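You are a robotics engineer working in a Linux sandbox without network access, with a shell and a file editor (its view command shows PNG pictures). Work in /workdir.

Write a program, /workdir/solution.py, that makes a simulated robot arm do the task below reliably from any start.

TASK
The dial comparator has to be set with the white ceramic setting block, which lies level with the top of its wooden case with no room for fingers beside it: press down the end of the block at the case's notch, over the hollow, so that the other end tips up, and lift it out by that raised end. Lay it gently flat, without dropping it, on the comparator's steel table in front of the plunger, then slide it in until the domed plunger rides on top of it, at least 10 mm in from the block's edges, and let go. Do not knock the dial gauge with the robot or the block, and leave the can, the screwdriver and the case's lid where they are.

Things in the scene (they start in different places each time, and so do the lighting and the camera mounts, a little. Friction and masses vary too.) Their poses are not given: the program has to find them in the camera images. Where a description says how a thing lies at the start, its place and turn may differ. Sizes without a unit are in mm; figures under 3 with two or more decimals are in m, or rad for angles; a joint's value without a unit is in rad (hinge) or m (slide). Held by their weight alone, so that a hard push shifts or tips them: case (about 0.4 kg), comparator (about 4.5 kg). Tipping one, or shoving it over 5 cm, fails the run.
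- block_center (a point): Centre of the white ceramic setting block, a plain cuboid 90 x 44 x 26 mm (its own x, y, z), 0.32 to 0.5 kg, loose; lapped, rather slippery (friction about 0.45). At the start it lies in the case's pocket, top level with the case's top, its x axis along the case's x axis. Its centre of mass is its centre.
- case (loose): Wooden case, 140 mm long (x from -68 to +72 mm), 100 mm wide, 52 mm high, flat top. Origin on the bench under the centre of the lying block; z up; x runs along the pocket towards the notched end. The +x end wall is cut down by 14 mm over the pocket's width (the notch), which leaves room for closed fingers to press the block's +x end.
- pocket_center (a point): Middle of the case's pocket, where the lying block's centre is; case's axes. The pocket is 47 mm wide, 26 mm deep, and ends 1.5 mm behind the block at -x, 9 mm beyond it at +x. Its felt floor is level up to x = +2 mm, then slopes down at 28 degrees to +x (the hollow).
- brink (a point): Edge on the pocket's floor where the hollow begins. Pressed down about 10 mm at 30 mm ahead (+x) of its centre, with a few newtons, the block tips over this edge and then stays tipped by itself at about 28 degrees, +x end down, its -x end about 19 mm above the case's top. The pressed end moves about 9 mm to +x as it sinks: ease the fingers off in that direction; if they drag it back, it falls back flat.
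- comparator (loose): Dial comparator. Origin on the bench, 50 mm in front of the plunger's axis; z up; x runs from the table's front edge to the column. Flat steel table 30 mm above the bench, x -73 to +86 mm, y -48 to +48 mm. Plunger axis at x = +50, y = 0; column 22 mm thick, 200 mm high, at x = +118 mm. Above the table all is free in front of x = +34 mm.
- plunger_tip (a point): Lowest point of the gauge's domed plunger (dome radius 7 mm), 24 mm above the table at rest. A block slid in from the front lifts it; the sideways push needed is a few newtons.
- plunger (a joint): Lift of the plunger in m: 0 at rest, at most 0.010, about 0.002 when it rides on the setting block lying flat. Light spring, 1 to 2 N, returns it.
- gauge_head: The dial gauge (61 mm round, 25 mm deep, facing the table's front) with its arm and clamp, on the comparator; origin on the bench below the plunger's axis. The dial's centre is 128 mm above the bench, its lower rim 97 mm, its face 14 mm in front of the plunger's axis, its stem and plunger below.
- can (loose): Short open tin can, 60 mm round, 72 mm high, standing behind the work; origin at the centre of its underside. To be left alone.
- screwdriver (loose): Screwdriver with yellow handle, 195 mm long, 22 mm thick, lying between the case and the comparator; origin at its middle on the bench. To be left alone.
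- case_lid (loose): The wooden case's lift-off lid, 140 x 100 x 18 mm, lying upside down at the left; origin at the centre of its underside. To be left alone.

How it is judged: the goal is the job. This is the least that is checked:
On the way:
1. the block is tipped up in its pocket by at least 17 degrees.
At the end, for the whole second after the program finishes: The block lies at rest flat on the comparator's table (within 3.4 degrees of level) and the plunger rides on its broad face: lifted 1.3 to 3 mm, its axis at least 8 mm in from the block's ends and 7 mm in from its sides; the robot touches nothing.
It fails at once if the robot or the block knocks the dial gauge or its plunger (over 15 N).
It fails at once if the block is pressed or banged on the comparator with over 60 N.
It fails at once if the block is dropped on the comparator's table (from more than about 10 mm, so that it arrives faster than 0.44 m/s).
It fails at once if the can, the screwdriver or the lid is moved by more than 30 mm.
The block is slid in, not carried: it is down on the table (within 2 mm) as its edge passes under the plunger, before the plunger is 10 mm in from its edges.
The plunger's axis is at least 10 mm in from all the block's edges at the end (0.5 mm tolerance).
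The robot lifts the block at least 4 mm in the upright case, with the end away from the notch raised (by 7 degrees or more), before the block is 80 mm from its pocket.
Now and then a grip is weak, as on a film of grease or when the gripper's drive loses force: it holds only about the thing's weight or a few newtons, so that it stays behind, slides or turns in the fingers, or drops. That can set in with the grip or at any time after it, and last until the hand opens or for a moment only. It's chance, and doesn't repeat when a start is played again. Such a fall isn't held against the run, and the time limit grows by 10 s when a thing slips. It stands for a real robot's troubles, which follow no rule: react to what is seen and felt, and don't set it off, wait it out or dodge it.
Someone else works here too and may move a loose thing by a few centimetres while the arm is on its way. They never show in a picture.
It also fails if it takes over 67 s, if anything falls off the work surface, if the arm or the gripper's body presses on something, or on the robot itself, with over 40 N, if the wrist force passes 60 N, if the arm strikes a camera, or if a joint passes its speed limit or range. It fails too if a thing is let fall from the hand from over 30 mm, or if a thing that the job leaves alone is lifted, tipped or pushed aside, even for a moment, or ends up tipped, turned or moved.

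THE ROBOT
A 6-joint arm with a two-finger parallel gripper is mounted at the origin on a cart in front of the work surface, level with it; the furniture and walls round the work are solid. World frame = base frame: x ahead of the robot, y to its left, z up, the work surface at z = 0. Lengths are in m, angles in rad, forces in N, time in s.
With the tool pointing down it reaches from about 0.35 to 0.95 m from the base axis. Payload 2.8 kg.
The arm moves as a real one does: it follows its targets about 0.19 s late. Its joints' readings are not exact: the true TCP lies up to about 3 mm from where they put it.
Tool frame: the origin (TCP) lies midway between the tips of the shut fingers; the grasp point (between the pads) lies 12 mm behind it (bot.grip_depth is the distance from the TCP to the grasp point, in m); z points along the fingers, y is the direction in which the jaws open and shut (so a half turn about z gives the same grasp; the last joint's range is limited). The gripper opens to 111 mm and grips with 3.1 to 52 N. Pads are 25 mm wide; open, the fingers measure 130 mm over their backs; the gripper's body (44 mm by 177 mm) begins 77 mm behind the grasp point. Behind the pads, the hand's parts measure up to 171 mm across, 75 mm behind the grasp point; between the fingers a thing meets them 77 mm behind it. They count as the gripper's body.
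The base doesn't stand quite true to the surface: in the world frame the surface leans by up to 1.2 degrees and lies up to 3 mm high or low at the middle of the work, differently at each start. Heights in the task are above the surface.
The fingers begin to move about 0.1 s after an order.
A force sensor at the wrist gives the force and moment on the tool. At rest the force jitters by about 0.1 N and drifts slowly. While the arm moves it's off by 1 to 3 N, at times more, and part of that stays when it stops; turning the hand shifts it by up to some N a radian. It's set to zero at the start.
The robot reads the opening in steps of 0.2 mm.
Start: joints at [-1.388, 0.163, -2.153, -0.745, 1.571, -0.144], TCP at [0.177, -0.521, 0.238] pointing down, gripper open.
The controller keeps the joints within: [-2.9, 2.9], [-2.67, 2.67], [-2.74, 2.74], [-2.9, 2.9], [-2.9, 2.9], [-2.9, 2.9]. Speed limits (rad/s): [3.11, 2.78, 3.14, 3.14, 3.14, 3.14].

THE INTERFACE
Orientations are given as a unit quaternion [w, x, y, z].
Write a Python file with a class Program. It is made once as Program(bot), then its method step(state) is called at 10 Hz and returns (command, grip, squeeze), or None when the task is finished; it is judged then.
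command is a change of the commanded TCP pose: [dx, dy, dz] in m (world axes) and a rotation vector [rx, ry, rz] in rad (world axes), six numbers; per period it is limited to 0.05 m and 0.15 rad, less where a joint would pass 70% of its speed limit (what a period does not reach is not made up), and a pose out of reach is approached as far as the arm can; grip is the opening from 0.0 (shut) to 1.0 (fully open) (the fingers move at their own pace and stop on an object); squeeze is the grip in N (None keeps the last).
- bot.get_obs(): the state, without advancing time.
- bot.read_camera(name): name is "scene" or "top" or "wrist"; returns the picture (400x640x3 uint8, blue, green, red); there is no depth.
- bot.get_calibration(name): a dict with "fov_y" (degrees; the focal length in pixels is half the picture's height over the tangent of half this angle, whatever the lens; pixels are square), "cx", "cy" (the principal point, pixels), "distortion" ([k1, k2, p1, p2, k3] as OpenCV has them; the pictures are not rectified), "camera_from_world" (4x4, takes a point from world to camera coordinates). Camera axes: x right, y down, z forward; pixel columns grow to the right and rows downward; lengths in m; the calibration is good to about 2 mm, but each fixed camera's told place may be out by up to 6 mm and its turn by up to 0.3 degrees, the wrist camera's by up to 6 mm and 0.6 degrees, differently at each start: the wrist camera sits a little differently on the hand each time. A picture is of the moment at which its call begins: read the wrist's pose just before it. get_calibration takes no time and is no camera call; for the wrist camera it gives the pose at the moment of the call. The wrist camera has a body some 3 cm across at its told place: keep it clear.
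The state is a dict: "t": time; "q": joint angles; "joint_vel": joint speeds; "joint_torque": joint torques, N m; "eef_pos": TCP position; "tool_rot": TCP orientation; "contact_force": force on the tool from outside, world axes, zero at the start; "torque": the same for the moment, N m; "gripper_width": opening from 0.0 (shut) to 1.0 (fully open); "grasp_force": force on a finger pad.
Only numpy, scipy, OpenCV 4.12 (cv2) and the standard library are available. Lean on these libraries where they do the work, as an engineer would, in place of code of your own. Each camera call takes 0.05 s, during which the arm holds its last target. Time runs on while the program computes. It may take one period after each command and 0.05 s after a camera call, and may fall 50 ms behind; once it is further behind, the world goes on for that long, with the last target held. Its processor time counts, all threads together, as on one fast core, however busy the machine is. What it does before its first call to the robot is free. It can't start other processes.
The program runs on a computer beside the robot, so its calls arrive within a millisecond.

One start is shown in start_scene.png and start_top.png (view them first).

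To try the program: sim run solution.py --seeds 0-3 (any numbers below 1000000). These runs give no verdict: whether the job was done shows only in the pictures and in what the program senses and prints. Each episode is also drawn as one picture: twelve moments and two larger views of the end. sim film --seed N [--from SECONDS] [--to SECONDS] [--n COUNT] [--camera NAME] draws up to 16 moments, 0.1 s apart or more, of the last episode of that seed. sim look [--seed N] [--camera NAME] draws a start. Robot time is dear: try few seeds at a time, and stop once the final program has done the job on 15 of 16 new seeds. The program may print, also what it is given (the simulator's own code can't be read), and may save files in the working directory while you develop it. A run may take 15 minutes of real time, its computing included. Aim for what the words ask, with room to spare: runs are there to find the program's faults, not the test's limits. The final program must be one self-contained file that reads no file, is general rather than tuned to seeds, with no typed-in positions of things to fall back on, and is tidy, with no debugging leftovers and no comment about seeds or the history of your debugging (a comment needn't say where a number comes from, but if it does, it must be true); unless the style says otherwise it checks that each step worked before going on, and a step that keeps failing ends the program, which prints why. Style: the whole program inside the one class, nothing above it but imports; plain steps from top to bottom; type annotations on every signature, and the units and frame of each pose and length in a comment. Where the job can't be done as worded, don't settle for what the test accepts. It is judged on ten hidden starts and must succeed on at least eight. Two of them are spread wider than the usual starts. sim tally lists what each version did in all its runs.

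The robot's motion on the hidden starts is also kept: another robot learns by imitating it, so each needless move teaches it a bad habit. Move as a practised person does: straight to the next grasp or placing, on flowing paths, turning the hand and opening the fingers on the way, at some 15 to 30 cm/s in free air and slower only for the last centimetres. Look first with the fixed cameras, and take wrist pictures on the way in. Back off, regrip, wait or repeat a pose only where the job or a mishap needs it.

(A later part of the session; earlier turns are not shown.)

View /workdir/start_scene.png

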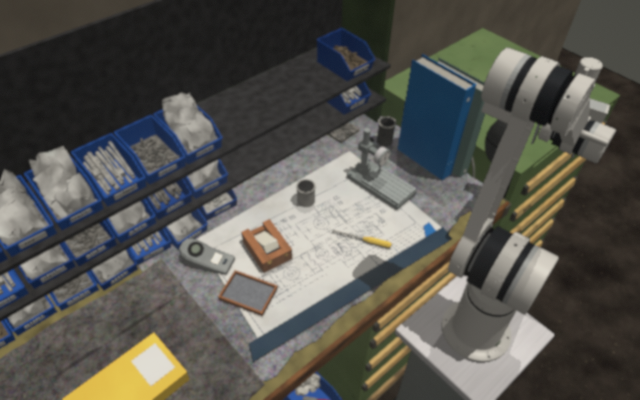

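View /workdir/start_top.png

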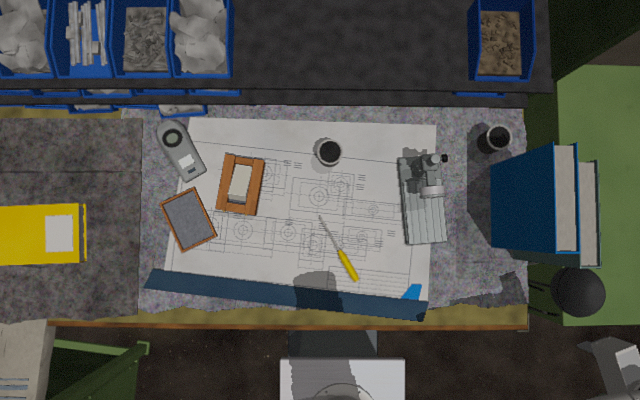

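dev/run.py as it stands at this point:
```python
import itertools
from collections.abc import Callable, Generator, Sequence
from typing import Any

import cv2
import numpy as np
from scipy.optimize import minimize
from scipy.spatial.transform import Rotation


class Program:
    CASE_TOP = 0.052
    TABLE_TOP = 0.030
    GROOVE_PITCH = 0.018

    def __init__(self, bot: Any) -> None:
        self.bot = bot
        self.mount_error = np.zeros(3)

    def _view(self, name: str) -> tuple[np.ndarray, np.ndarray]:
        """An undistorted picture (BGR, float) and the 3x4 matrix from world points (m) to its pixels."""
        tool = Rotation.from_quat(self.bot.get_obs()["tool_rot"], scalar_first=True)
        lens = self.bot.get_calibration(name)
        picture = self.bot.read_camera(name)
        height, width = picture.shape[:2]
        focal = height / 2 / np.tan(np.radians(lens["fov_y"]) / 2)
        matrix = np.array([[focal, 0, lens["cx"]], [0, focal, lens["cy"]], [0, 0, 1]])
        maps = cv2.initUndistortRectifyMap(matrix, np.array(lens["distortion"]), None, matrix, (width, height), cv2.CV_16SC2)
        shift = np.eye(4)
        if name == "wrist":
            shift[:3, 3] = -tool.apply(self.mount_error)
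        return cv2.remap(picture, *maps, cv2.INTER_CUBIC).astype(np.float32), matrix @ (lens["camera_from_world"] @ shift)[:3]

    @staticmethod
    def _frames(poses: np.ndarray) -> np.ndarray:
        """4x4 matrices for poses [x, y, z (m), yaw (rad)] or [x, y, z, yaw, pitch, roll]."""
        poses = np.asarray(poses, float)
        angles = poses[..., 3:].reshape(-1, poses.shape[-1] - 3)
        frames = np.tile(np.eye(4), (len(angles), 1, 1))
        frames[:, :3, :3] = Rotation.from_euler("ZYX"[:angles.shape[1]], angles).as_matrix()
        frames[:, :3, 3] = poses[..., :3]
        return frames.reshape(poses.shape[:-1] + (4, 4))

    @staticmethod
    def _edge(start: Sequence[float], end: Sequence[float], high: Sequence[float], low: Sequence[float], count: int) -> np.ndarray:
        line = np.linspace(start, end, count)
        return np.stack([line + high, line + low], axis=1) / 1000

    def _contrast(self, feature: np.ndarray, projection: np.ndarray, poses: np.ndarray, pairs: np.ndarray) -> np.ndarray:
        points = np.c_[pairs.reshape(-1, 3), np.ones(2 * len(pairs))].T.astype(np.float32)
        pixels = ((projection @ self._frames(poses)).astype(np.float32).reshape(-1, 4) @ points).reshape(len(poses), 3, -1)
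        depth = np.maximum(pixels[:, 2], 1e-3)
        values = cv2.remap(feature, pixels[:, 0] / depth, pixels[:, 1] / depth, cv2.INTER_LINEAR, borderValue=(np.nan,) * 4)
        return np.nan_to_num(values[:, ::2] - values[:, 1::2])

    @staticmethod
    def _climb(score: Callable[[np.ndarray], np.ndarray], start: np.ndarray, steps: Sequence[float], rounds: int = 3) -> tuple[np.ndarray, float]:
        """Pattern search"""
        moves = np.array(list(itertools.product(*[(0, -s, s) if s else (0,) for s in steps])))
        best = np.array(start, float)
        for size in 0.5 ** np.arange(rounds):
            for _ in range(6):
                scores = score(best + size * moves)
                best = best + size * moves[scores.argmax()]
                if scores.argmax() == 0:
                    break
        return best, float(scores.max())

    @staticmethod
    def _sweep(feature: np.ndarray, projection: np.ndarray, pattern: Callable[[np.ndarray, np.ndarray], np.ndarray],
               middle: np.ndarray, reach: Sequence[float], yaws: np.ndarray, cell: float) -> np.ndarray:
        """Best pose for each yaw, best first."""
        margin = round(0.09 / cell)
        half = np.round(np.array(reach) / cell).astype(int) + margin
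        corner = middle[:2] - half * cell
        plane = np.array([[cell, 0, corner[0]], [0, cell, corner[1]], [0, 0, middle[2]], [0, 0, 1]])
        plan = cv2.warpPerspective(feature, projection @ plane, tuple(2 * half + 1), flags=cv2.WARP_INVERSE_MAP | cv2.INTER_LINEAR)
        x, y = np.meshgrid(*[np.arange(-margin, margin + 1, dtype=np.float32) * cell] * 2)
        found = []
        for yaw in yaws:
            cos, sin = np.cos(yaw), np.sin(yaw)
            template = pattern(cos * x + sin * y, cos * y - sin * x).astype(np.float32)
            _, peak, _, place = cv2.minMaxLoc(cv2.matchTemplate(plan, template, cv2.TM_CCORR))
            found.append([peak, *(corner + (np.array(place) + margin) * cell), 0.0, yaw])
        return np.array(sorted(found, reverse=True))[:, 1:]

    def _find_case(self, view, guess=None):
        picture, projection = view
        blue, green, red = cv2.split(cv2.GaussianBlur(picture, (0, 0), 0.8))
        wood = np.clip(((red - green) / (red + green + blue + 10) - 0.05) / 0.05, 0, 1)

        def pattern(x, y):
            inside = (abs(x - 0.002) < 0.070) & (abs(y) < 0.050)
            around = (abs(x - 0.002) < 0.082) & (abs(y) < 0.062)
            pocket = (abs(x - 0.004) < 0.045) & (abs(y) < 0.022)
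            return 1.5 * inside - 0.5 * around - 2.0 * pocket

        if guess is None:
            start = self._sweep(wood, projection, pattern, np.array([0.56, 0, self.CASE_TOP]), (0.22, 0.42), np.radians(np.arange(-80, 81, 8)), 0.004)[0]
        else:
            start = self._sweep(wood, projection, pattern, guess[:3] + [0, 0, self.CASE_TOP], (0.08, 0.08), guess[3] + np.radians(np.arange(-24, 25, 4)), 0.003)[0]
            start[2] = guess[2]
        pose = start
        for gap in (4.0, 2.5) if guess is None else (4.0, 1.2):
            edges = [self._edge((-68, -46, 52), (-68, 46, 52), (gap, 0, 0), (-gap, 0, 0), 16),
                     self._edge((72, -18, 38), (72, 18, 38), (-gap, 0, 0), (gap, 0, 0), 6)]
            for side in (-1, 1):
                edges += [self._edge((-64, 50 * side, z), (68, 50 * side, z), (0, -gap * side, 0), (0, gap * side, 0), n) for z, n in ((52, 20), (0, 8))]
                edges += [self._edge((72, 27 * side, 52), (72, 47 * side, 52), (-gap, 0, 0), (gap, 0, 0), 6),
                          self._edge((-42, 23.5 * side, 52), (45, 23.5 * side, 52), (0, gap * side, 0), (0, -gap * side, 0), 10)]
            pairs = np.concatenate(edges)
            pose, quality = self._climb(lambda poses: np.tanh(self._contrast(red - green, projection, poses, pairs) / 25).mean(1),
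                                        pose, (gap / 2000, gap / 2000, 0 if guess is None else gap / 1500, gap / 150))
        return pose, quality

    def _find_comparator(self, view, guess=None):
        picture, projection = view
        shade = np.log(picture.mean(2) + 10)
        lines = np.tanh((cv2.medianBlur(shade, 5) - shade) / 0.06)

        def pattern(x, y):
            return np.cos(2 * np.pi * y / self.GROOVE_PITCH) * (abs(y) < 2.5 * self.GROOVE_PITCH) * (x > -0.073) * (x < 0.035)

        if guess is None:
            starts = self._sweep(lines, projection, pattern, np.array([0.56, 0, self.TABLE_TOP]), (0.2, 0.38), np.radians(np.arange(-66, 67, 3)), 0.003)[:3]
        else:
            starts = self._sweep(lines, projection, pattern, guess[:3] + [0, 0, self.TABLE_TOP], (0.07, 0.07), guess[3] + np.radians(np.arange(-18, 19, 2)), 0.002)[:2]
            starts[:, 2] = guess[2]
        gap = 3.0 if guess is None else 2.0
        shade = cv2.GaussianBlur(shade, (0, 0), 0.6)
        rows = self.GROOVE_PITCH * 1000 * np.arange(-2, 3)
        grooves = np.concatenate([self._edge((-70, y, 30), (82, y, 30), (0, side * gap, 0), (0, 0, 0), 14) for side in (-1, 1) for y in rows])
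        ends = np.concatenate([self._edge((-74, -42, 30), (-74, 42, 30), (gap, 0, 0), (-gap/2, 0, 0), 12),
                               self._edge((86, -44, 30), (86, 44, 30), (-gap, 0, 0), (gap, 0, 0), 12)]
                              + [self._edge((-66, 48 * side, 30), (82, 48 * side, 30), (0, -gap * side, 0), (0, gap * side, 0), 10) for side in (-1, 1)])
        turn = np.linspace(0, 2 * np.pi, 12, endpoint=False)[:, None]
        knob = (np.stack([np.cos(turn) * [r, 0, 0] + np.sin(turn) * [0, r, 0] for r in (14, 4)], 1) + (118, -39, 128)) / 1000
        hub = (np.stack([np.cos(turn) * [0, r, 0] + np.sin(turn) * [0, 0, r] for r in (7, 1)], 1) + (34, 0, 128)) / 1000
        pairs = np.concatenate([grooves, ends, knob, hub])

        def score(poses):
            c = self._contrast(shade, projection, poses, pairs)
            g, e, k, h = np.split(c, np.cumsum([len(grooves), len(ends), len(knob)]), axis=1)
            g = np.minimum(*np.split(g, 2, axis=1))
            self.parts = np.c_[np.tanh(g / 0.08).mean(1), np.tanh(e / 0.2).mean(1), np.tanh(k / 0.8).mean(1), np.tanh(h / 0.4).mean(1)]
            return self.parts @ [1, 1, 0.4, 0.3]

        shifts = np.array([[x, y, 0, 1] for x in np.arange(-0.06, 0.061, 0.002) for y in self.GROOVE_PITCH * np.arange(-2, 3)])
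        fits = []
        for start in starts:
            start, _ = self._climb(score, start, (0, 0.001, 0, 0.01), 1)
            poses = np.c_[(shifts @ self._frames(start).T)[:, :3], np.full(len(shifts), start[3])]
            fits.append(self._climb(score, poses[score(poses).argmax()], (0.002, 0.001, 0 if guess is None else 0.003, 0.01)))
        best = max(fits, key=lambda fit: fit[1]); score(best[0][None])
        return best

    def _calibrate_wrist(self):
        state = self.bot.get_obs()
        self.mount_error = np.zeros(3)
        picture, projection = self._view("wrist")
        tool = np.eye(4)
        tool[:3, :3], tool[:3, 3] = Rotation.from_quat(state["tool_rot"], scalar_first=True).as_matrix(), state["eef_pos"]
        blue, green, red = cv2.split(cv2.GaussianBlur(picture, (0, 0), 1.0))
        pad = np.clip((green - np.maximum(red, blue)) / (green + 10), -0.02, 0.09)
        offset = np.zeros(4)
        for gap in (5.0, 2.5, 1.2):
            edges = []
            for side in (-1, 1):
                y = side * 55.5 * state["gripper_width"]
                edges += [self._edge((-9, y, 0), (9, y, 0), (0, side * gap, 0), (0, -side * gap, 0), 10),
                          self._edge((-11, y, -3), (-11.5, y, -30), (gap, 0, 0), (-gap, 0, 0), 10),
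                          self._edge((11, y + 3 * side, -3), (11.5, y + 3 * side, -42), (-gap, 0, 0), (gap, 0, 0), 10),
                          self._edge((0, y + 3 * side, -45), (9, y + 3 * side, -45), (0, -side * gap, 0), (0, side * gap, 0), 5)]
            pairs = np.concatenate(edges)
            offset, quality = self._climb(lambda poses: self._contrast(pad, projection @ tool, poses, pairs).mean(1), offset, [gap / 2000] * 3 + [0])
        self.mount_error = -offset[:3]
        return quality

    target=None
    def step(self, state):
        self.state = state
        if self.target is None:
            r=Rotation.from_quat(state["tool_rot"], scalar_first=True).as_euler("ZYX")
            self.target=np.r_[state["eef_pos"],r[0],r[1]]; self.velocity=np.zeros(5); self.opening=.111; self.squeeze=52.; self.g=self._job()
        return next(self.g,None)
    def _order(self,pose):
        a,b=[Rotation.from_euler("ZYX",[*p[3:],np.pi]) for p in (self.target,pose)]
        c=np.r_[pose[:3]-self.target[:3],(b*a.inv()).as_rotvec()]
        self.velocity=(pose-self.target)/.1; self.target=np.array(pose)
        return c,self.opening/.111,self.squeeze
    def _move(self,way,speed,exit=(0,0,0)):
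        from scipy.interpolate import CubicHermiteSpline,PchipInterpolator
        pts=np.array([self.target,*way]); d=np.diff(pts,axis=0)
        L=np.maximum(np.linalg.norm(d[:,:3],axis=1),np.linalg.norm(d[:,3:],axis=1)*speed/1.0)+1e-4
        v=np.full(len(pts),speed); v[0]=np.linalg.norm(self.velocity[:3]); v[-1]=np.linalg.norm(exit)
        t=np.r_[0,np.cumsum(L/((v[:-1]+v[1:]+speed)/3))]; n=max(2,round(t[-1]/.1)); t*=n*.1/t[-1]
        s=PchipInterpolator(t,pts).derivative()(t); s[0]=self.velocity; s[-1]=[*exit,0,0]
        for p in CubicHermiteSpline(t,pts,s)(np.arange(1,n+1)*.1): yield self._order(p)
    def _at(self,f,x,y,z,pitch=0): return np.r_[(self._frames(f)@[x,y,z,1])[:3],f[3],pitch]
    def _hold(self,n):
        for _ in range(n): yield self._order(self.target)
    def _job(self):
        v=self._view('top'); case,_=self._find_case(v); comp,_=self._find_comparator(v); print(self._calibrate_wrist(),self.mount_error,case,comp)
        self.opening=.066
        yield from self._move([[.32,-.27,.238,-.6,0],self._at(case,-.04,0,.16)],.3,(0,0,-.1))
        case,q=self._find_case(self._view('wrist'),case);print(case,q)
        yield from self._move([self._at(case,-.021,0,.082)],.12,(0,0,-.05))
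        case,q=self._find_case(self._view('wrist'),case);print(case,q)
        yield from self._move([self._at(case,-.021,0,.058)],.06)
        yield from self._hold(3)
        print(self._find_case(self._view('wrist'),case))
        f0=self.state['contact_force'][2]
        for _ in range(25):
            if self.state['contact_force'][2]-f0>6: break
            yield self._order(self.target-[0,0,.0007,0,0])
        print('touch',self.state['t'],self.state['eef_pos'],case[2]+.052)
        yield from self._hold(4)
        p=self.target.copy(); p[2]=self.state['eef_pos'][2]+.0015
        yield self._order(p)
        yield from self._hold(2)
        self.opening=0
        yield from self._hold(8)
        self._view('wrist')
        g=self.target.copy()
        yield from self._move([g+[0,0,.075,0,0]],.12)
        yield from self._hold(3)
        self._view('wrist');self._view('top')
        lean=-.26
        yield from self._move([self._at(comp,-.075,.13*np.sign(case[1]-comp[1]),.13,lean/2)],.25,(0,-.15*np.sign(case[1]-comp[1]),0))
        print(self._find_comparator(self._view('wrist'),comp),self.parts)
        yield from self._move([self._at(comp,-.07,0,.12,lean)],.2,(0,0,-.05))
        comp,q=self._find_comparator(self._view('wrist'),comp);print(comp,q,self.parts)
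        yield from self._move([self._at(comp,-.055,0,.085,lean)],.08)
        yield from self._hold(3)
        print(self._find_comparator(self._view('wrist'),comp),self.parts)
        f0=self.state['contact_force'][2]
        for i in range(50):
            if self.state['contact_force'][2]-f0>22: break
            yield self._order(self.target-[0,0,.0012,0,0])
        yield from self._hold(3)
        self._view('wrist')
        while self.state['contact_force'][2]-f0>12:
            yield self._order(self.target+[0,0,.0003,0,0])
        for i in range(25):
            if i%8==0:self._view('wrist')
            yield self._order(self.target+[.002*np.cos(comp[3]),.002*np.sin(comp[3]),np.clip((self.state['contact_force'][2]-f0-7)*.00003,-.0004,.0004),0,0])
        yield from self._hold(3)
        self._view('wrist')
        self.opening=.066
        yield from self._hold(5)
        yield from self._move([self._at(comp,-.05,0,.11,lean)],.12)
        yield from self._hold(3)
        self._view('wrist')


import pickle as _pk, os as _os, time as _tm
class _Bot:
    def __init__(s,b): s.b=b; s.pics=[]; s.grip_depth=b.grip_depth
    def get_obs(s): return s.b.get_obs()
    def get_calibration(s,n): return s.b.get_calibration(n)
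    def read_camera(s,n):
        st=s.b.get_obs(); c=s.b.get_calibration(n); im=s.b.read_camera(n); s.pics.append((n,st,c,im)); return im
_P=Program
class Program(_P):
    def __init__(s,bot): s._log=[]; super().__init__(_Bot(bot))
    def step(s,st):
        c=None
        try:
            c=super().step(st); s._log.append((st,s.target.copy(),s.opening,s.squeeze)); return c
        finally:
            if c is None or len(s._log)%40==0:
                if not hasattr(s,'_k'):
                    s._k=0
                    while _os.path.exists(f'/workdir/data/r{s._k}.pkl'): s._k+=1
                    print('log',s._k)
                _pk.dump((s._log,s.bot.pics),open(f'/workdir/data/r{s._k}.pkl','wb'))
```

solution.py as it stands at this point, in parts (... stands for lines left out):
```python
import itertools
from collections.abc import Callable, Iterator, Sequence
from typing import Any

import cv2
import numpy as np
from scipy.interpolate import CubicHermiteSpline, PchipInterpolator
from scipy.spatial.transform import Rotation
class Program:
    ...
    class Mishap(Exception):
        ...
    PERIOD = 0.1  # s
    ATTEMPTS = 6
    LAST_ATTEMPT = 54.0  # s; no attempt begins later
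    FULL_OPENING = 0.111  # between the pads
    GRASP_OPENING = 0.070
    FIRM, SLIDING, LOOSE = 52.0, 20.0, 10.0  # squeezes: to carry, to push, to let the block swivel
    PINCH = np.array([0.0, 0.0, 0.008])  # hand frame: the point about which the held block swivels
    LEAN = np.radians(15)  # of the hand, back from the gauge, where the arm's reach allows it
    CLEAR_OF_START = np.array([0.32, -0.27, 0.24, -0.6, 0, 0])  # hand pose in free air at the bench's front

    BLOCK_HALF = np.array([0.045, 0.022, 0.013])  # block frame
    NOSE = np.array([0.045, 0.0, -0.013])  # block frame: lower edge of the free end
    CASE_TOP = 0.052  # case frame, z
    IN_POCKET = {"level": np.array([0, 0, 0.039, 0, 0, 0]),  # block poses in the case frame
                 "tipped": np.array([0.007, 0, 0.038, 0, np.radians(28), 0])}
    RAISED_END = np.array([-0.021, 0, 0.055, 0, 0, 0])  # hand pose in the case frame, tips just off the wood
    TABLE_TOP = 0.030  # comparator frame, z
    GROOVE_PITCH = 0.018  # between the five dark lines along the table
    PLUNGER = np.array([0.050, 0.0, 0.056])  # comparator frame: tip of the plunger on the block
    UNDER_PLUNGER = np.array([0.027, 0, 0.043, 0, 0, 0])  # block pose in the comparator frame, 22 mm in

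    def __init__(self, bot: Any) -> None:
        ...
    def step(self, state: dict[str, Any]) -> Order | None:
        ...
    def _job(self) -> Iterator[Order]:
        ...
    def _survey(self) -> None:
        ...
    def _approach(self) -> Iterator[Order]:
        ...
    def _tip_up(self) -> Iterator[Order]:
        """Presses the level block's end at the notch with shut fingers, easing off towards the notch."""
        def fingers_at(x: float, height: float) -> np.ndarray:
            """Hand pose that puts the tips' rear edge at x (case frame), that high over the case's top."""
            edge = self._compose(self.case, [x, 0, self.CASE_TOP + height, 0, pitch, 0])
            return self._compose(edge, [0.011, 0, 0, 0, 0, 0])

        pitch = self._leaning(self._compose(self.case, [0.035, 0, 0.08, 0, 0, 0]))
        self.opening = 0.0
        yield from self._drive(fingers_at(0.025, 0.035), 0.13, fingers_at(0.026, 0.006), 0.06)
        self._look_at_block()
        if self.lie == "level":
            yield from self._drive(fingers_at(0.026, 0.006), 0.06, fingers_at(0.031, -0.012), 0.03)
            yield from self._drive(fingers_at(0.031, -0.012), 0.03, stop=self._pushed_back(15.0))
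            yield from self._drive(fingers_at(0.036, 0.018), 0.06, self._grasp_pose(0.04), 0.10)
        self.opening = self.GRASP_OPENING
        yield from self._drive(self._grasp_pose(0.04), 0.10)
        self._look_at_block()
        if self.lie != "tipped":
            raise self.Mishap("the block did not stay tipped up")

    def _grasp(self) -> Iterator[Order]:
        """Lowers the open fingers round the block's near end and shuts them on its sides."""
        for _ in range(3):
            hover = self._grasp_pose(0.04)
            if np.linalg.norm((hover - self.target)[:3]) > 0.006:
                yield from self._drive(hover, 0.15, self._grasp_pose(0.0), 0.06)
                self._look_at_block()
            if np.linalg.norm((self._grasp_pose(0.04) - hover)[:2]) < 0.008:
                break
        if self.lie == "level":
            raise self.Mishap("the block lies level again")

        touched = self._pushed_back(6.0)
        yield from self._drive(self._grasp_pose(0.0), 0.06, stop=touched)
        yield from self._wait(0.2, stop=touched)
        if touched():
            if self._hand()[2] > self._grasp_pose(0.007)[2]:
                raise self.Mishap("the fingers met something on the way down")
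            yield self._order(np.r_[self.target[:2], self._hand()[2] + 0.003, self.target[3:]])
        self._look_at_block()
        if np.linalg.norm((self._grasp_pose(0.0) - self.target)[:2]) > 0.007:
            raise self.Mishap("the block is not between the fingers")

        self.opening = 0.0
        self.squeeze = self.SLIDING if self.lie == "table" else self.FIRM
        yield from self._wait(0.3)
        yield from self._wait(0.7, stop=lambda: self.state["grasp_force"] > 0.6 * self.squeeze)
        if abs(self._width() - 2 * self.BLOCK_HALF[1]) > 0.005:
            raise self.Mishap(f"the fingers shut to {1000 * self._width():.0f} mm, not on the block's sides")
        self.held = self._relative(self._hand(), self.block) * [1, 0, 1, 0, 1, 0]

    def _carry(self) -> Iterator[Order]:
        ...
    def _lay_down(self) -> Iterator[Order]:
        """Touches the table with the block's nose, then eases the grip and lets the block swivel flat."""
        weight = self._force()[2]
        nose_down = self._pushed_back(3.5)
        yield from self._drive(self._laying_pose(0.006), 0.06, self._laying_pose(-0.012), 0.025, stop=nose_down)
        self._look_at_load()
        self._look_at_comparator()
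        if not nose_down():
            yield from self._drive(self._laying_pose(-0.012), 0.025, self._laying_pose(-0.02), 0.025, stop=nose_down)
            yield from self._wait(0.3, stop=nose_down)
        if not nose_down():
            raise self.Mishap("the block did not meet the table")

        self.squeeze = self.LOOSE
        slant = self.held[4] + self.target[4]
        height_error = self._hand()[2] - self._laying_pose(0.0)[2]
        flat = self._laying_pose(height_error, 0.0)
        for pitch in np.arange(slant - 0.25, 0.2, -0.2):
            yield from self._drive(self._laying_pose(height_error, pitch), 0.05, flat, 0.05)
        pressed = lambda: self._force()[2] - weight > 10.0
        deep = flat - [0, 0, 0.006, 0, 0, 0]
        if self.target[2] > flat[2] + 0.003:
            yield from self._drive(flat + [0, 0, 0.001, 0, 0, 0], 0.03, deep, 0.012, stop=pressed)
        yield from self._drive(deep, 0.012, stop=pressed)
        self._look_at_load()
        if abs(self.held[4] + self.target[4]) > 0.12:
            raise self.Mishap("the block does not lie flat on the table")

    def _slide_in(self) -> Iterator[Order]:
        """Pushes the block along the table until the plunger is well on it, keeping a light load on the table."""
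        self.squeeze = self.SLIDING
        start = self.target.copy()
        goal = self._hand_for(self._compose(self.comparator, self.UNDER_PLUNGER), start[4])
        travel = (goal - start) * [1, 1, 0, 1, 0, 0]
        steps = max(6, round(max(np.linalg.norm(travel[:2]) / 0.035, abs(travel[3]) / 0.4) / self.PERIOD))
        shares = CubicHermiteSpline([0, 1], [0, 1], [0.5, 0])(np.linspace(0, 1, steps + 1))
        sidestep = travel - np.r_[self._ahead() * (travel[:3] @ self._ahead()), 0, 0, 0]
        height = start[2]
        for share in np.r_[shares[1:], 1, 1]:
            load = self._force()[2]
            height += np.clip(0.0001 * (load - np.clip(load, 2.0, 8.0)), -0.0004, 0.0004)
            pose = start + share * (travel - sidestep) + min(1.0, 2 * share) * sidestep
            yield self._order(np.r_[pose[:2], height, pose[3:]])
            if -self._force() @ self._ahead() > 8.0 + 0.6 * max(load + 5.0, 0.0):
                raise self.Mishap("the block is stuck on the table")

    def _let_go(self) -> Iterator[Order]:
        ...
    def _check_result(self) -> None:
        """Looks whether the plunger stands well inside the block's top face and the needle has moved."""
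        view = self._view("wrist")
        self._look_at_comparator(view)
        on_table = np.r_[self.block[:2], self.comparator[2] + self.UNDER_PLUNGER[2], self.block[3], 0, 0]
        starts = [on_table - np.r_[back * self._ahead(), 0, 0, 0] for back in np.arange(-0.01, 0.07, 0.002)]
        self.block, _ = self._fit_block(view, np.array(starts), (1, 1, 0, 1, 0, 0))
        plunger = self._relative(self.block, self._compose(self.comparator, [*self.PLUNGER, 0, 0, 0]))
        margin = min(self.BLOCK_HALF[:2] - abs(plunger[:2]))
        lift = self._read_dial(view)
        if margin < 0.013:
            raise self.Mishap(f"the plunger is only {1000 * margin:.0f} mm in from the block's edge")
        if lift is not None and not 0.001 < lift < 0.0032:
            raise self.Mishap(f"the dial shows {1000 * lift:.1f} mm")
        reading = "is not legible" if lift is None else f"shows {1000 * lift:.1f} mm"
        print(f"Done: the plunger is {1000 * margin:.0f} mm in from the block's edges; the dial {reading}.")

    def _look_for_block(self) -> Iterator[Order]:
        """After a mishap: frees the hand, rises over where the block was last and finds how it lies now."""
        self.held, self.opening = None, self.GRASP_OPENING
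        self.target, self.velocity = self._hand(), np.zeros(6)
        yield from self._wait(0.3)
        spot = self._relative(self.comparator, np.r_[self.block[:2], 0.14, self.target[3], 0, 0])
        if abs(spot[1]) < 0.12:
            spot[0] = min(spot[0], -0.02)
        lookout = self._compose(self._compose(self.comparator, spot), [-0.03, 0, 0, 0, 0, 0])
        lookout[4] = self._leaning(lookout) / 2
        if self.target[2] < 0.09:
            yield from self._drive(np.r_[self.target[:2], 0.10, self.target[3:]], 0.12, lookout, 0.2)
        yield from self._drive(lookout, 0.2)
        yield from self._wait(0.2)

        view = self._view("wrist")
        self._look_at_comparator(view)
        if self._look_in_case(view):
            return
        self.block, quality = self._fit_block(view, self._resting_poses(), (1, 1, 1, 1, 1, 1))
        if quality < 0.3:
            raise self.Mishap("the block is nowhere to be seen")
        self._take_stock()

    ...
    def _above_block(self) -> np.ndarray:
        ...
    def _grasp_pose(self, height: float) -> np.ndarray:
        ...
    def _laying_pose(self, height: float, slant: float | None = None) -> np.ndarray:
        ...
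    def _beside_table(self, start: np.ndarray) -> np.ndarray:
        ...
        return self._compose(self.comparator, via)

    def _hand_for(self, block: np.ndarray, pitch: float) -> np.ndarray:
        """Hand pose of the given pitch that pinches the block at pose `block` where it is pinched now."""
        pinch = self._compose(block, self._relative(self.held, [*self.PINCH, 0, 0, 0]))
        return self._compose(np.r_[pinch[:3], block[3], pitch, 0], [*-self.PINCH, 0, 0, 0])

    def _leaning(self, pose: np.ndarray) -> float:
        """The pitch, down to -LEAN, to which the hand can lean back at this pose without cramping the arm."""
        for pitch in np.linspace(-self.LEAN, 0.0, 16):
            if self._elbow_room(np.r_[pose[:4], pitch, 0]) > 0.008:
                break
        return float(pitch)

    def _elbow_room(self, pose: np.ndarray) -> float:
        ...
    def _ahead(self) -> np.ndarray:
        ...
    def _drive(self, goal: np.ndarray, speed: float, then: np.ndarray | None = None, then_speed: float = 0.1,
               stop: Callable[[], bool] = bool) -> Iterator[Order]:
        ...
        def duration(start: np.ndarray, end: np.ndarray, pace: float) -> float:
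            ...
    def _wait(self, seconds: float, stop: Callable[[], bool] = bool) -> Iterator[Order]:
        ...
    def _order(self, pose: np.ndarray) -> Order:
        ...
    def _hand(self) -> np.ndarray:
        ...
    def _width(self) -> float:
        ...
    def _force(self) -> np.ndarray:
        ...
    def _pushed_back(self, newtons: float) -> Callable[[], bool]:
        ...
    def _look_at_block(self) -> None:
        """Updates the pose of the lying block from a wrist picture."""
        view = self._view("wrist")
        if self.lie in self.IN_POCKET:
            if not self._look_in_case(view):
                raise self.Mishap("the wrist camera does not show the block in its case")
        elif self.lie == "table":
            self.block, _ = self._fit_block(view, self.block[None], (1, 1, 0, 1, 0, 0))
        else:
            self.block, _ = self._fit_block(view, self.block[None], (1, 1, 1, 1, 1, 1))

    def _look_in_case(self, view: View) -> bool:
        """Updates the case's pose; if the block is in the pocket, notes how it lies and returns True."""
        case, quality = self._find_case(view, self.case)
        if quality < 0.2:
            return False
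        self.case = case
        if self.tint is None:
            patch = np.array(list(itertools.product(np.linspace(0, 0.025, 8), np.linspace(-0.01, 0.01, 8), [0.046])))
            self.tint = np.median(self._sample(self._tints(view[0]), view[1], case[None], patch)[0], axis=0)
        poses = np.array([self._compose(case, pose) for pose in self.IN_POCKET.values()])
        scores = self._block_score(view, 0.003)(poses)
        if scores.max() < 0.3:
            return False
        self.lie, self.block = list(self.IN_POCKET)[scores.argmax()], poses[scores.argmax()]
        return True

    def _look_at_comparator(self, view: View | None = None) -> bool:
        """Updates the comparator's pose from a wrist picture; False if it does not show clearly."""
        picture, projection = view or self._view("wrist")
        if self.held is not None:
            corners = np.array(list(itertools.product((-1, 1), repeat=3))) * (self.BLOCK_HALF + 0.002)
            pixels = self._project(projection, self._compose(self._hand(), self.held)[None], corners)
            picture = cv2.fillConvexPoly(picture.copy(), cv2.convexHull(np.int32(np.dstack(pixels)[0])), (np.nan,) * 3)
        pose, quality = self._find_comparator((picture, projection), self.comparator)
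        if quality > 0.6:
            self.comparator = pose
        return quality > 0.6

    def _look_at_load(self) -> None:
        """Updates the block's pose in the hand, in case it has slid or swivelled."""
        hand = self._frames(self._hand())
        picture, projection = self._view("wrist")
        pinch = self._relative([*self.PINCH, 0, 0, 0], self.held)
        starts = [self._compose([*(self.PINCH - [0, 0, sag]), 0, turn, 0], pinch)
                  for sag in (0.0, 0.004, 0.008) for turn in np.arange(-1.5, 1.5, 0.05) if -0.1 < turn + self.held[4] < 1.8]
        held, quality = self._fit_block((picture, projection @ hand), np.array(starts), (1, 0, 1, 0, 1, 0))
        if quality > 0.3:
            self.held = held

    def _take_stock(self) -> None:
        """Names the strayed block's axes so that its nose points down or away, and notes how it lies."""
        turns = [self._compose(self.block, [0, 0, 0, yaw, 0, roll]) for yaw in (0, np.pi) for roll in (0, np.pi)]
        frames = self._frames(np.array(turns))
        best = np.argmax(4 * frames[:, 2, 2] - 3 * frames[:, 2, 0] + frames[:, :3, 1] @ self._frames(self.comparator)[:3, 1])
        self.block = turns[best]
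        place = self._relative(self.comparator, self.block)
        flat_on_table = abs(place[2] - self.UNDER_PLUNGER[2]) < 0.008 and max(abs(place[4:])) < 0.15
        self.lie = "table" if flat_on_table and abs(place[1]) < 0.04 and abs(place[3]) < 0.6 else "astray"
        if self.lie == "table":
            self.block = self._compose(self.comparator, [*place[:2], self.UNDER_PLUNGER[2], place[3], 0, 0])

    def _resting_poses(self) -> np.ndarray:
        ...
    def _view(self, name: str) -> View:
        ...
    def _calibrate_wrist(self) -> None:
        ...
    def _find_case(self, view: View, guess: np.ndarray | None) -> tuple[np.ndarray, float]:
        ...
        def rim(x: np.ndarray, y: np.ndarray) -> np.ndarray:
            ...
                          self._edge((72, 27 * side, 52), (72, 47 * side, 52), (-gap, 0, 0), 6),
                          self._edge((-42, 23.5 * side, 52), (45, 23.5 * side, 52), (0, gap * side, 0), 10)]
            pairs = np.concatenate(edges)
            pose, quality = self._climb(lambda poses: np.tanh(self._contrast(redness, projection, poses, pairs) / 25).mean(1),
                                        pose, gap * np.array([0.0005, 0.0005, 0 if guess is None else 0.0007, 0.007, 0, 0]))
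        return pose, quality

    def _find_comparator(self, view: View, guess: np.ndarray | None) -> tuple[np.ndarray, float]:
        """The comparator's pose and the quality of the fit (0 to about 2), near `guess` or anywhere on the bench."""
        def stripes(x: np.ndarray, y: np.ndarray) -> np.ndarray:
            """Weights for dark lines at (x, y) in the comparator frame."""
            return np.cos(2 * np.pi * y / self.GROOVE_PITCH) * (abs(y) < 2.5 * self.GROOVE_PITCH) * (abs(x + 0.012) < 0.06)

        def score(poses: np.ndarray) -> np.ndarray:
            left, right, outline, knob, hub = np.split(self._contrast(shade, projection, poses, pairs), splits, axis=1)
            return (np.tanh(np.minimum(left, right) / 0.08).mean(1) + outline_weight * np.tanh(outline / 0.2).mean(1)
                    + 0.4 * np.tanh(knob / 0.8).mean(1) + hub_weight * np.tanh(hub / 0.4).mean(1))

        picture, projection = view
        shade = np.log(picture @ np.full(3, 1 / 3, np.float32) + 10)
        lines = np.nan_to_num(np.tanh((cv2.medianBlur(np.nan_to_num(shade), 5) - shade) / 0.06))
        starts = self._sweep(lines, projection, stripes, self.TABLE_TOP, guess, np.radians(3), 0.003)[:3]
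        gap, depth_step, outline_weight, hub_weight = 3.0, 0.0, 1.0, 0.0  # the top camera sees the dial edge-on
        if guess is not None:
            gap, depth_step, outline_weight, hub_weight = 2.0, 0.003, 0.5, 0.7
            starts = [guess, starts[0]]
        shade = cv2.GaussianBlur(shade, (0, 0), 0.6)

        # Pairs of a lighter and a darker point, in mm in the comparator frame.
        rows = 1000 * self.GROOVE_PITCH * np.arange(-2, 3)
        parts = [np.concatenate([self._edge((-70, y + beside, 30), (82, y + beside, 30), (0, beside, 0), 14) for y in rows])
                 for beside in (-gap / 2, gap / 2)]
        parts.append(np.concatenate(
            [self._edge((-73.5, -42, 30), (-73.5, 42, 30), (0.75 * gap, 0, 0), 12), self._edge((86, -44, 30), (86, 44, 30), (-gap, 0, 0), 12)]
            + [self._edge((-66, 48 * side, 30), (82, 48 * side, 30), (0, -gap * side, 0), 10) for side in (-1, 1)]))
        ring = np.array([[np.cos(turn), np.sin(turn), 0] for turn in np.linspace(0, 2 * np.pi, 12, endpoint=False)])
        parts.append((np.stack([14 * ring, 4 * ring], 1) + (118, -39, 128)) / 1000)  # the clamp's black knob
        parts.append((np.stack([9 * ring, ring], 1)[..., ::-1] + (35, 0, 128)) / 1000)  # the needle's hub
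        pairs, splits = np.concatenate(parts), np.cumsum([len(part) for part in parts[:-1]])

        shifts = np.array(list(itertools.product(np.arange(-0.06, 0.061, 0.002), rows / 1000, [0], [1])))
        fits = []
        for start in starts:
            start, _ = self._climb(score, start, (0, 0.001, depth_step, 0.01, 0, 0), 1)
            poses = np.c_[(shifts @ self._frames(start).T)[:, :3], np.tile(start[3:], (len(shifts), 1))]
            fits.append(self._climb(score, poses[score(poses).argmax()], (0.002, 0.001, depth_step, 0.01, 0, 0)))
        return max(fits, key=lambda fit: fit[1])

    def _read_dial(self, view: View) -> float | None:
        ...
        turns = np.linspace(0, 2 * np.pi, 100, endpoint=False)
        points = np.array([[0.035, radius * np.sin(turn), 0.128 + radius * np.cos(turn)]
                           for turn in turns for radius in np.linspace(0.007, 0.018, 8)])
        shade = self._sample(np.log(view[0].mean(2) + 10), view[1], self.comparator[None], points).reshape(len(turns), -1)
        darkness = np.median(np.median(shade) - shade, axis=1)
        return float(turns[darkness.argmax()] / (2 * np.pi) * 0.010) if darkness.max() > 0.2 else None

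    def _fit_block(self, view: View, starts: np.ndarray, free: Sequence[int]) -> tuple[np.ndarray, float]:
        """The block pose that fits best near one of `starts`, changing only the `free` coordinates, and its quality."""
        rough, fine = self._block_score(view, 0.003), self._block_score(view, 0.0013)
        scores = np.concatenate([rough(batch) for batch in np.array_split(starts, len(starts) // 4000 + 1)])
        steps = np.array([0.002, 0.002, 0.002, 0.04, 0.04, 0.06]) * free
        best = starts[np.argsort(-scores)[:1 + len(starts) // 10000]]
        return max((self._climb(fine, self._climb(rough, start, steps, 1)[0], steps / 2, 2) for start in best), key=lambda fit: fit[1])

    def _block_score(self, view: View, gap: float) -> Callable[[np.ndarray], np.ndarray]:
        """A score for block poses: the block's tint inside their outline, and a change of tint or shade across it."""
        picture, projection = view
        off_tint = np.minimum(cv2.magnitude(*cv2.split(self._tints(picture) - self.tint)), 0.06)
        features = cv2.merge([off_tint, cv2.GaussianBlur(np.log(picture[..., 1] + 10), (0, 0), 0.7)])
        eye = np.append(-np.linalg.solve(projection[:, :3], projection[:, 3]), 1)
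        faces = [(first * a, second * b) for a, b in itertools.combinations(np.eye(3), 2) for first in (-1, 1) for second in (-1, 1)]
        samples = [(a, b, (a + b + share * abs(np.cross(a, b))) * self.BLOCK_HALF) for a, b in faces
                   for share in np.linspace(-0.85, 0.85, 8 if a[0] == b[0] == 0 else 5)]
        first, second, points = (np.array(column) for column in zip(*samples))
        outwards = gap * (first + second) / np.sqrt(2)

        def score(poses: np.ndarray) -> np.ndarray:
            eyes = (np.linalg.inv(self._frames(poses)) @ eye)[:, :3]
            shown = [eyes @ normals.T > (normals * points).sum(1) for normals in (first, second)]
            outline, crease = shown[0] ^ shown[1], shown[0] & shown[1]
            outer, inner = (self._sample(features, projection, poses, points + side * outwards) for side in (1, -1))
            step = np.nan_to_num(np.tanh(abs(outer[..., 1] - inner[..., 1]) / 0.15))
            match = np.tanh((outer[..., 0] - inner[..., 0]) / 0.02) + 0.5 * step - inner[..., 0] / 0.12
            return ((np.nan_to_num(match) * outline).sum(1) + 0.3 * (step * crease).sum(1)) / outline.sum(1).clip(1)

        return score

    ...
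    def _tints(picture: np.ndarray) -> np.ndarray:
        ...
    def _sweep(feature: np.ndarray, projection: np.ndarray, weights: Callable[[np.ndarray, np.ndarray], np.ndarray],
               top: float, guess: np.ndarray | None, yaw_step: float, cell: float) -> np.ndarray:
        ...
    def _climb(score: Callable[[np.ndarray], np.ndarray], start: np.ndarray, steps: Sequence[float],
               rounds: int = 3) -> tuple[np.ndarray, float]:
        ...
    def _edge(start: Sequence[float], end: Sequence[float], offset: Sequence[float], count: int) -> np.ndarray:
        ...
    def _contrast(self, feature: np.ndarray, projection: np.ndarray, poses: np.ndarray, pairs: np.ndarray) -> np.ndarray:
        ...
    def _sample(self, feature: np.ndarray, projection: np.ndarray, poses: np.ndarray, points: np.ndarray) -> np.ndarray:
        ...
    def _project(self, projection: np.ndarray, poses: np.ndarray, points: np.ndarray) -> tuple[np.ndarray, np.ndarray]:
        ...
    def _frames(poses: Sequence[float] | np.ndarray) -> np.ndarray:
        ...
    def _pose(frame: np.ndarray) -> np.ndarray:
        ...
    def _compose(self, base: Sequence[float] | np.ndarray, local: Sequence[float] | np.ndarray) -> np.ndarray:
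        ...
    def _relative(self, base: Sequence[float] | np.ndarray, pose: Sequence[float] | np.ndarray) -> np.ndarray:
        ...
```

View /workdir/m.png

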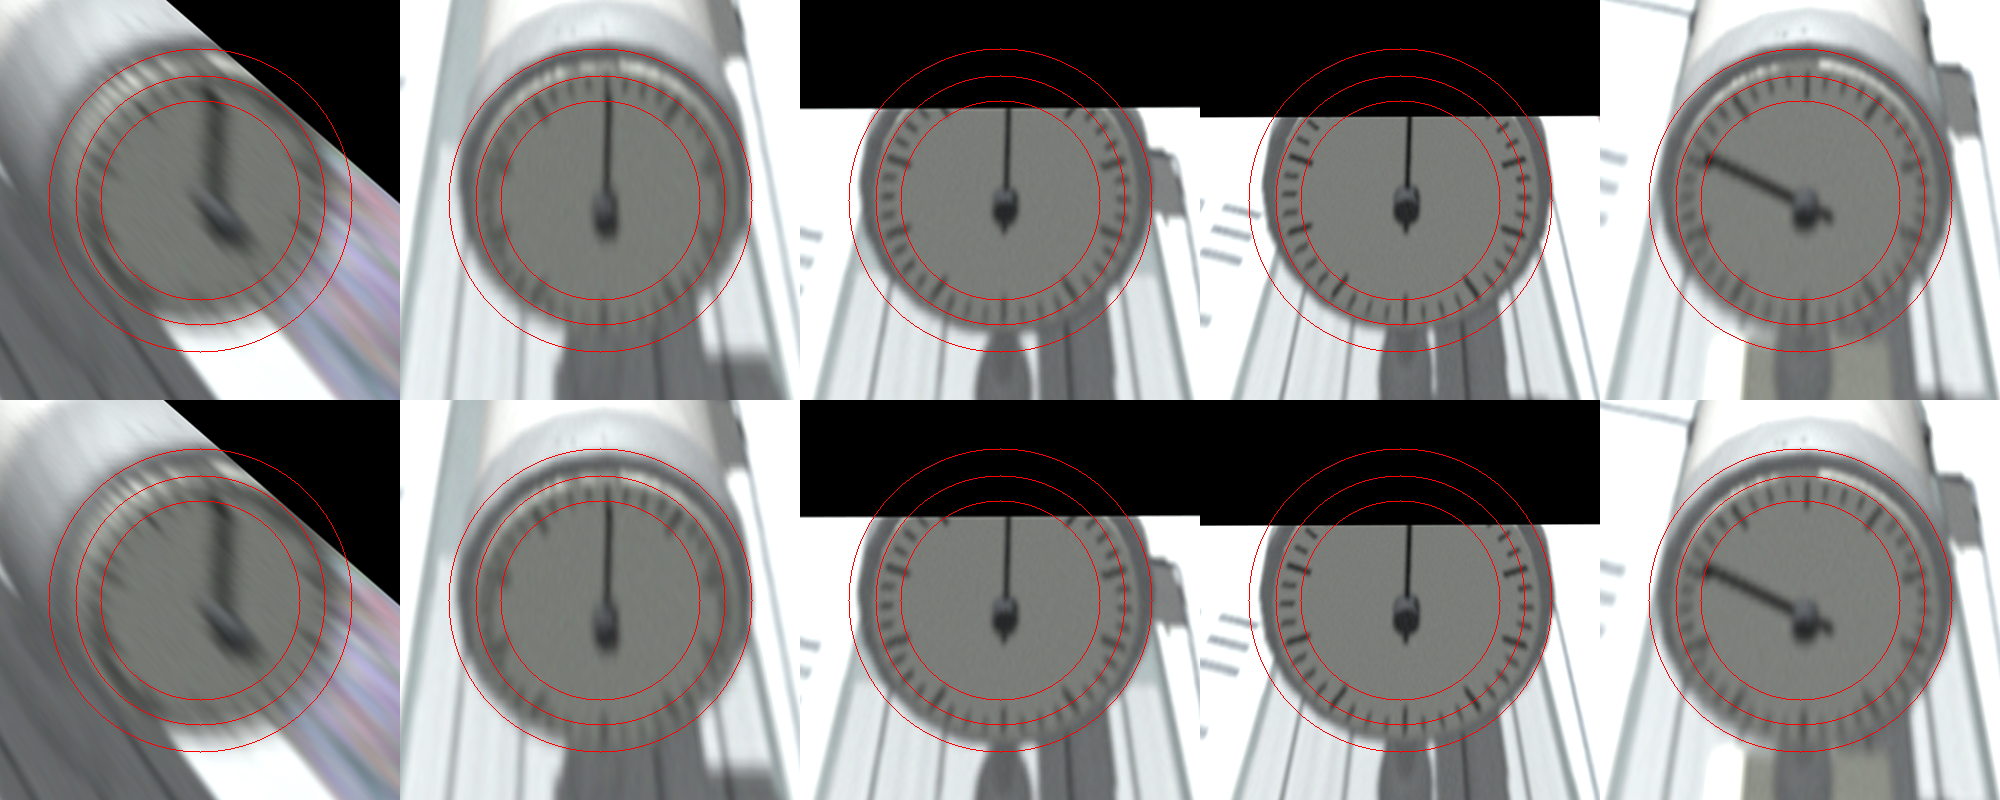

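```bash
cd /workdir; cat > dev/ed.py <<'E'
def ed(*pairs,path='/workdir/solution.py'):
    s=open(path).read()
    for a,b in zip(pairs[::2],pairs[1::2]):
        assert s.count(a)==1,(s.count(a),a); s=s.replace(a,b)
    open(path,'w').write(s)
def between(a,b,new,path='/workdir/solution.py'):
    s=open(path).read(); i=s.index(a); j=s.index(b,i); open(path,'w').write(s[:i]+new+s[j:])
E
cat > dev/e1.py <<'E'
from ed import *
between('        weight = self._force()[2]\n','    def _slide_in','''        nose_down, lying = self._pushed_back(3.5), self._pushed_back(10.0)
        yield from self._drive(self._laying_pose(0.005), 0.06, self._laying_pose(-0.015), 0.03, stop=nose_down)
        self._look_at_comparator(reach=0.006)
        yield from self._drive(self._laying_pose(-0.015), 0.03, self._laying_pose(-0.02), 0.03, stop=nose_down)
        yield from self._wait(0.3, stop=nose_down)
        if not nose_down():
            raise self.Mishap("the block did not meet the table")

        self.squeeze = self.LOOSE
        flat, deep = self._laying_pose(0.002, 0.0), self._laying_pose(-0.006, 0.0)
        for slant in np.arange(1.2, 0.3, -0.2):  # a steeply hanging block swivels about its nose
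            if self._laying_pose(0.004, slant)[2] < self.target[2]:
                yield from self._drive(self._laying_pose(0.0, slant), 0.05, self._laying_pose(0.0, slant - 0.2), 0.05)
        if self.target[2] > flat[2] + 0.002:
            yield from self._drive(flat, 0.03, deep, 0.012)
        yield from self._drive(deep, 0.012, stop=lying)
        self.held = self._relative(self._hand(), self._compose(self.comparator, self._relative(self.comparator, self._swivelled())))
        self._look_at_load()
        if abs(self.held[4] + self.target[4]) > 0.15:
            raise self.Mishap("the block does not lie flat on the table")

''')
ed('''        self.held = self._relative(self._hand(), self._compose(self.comparator, self._relative(self.comparator, self._swivelled())))
''','''        self.held = self._swivelled(-self.target[4] - self.held[4], 0.0)
''')
between('        pinch = self._relative([*self.PINCH, 0, 0, 0], self.held)\n','    def _take_stock','''        view = (picture, projection @ hand)
        turns = np.arange(-0.1, 1.8, 0.06) - self.held[4]
        starts = np.array([self._swivelled(turn, sag) for turn in turns for sag in (-0.004, 0.0, 0.004, 0.008)])
        score = self._block_score(view)
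        held, quality = self._fit_block(score, starts, (1, 0, 1, 0, 1, 0))
        if quality > max(0.3, score(self.held[None], 0.0013)[0] + 0.2):
            self.held = held

''')
ed('''    def _leaning(self''','''    def _swivelled(self, turn: float, sag: float) -> np.ndarray:
        """The held block's pose in the hand frame once it has swivelled nose down by `turn` and slid out by `sag`."""
        return self._compose([*(self.PINCH - [0, 0, sag]), 0, turn, 0], self.held - [*self.PINCH, 0, 0, 0])

    def _leaning(self''',
'self._fit_block(view, np.array(starts), (1, 1, 0','self._fit_block(self._block_score(view), np.array(starts), (1, 1, 0',
'self._fit_block(view, self._resting','self._fit_block(self._block_score(view), self._resting',
'''        elif self.lie == "table":
            self.block, _ = self._fit_block(view, self.block[None], (1, 1, 0, 1, 0, 0))
        else:
            self.block, _ = self._fit_block(view, self.block[None], (1, 1, 1, 1, 1, 1))
''','''        else:
            free = (1, 1, 0, 1, 0, 0) if self.lie == "table" else (1, 1, 1, 1, 1, 1)
            self.block, _ = self._fit_block(self._block_score(view), self.block[None], free)
''',
'self._block_score(view, 0.003)(poses)','self._block_score(view)(poses, 0.003)',
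'def _look_at_comparator(self, view: View | None = None) -> bool:\n        """Updates the comparator\'s pose from a wrist picture; False if it does not show clearly."""',
'def _look_at_comparator(self, view: View | None = None, reach: float = 0.06) -> bool:\n        """Updates the comparator\'s pose, by up to `reach`, from a wrist picture; False if it does not show clearly."""',
'self._find_comparator((picture, projection), self.comparator)','self._find_comparator((picture, projection), self.comparator, reach)',
'def _find_comparator(self, view: View, guess: np.ndarray | None)','def _find_comparator(self, view: View, guess: np.ndarray | None, reach: float = 0.06)',
'''            starts = [guess, starts[0]]
''','''            starts = [guess, starts[0]] if reach > self.GROOVE_PITCH else [guess]
''',
'np.arange(-0.06, 0.061, 0.002), rows / 1000, [0], [1]','np.arange(-reach, reach, 0.002), rows[abs(rows) < 1000 * reach] / 1000, [0], [1]',
'''        self._look_at_comparator(view)
        on_table''','''        self._look_at_comparator(view, reach=0.006)
        on_table''',
'''        outwards = gap * (first + second) / np.sqrt(2)

        def score(poses: np.ndarray) -> np.ndarray:
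''','''        outwards = (first + second) / np.sqrt(2)

        def score(poses: np.ndarray, gap: float) -> np.ndarray:
            """Compares points that lie `gap` inside and outside the edges."""
''','points + side * outwards) for side in (1, -1))','points + shift * outwards) for shift in (gap, -gap))',
'def _block_score(self, view: View, gap: float) -> Callable[[np.ndarray], np.ndarray]:','def _block_score(self, view: View) -> Callable[[np.ndarray, float], np.ndarray]:',
'def _fit_block(self, view: View, starts: np.ndarray, free: Sequence[int]) ->','def _fit_block(self, score: Callable[[np.ndarray, float], np.ndarray], starts: np.ndarray,\n                   free: Sequence[int]) ->',
'rough, fine = self._block_score(view, 0.003), self._block_score(view, 0.0013)','rough, fine = (functools.partial(score, gap=gap) for gap in (0.003, 0.0013))',
'import itertools','import functools\nimport itertools',
)
E
python3 dev/e1.py
cat > dev/mk.py <<'E'
import sys
from ed import *
open('/workdir/dev/run.py','w').write(open('/workdir/solution.py').read()+open('/workdir/dev/logwrap.py').read())
if 'touch' in sys.argv:
    ed('[-0.021, 0, 0.055,','[-0.021, 0, 0.062,','''        self.opening = 0.0
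        self.squeeze = self.SLIDING if''','''        for _ in range(25):
            if touched(): break
            yield self._order(self.target-[0,0,.0007,0,0,0])
        print('TOUCH above vision top',(self._hand()[2]-self.case[2]-.052)*1e3,'hover est',self._hz,'mount',self.mount_error*1e3)
        yield self._order(np.r_[self.target[:2], self._hand()[2] + 0.004, self.target[3:]])
        yield from self._wait(.3)
        self.opening = 0.0
        self.squeeze = self.SLIDING if''','        touched = self._pushed_back(6.0)\n','        touched = self._pushed_back(4.0); self._hz=self.case[2]\n',"(self._hand()[2]-self.case[2]-.052)*1e3,'hover est',self._hz,","(self._hand()[2]-self.case[2]-.052)*1e3,'vs hover est',(self._hand()[2]-self._hz-.052)*1e3,",path='/workdir/dev/run.py')
E
cat >> dev/logwrap.py <<'E'
    def _view(s,n):
        v=super()._view(n); s.bot.pics[-1]+=(dict(case=s.case.copy(),comp=s.comparator.copy(),held=s.held,block=s.block.copy(),lie=s.lie,tint=s.tint,mount=s.mount_error),); return v
E
python3 dev/mk.py touch; sim run dev/run.py --seeds 1-3
```

```text
seed 1: stopped at 11.17 s: the force at the wrist passed 60 N (11.17 s)
  peaks (forces smoothed over 0.04 s; joint_speed as a share of its limit): {'wrist_N': 61.05, 'joint_speed': 0.27}
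  printed:
    At 3.5 s: the wrist camera does not show the block in its case.
    log 1
    TOUCH above vision top 5.975997074480946 vs hover est 7.585997074480947 mount [ 1.55  -4.525 -3.475]
seed 2: ran (15.25 s)
  peaks (forces smoothed over 0.04 s; joint_speed as a share of its limit): {'wrist_N': 16.67, 'joint_speed': 0.3}; upsets: ['comparator was moved 19 mm at 8.5 s']
  printed:
    log 3
    TOUCH above vision top 6.220764683414544 vs hover est 7.550764683414542 mount [ 3.275   0.15   -1.5375]
    Done: the plunger is 20 mm in from the block's edges; the dial shows 1.4 mm.
seed 3: ran (13.65 s)
  peaks (forces smoothed over 0.04 s; joint_speed as a share of its limit): {'wrist_N': 26.57, 'joint_speed': 0.25}; upsets: ['comparator was moved 25 mm at 6.7 s']
  printed:
    log 2
    TOUCH above vision top 5.493972521028491 vs hover est 6.473972521028493 mount [-1.1   -0.475 -4.825]
    Done: the plunger is 20 mm in from the block's edges; the dial shows 1.4 mm.
seed 1 drawn, picture: /workdir/pics/film_6_1.png
seed 2 drawn, picture: /workdir/pics/film_6_2.png
seed 3 drawn, picture: /workdir/pics/film_6_3.png
3 run
```

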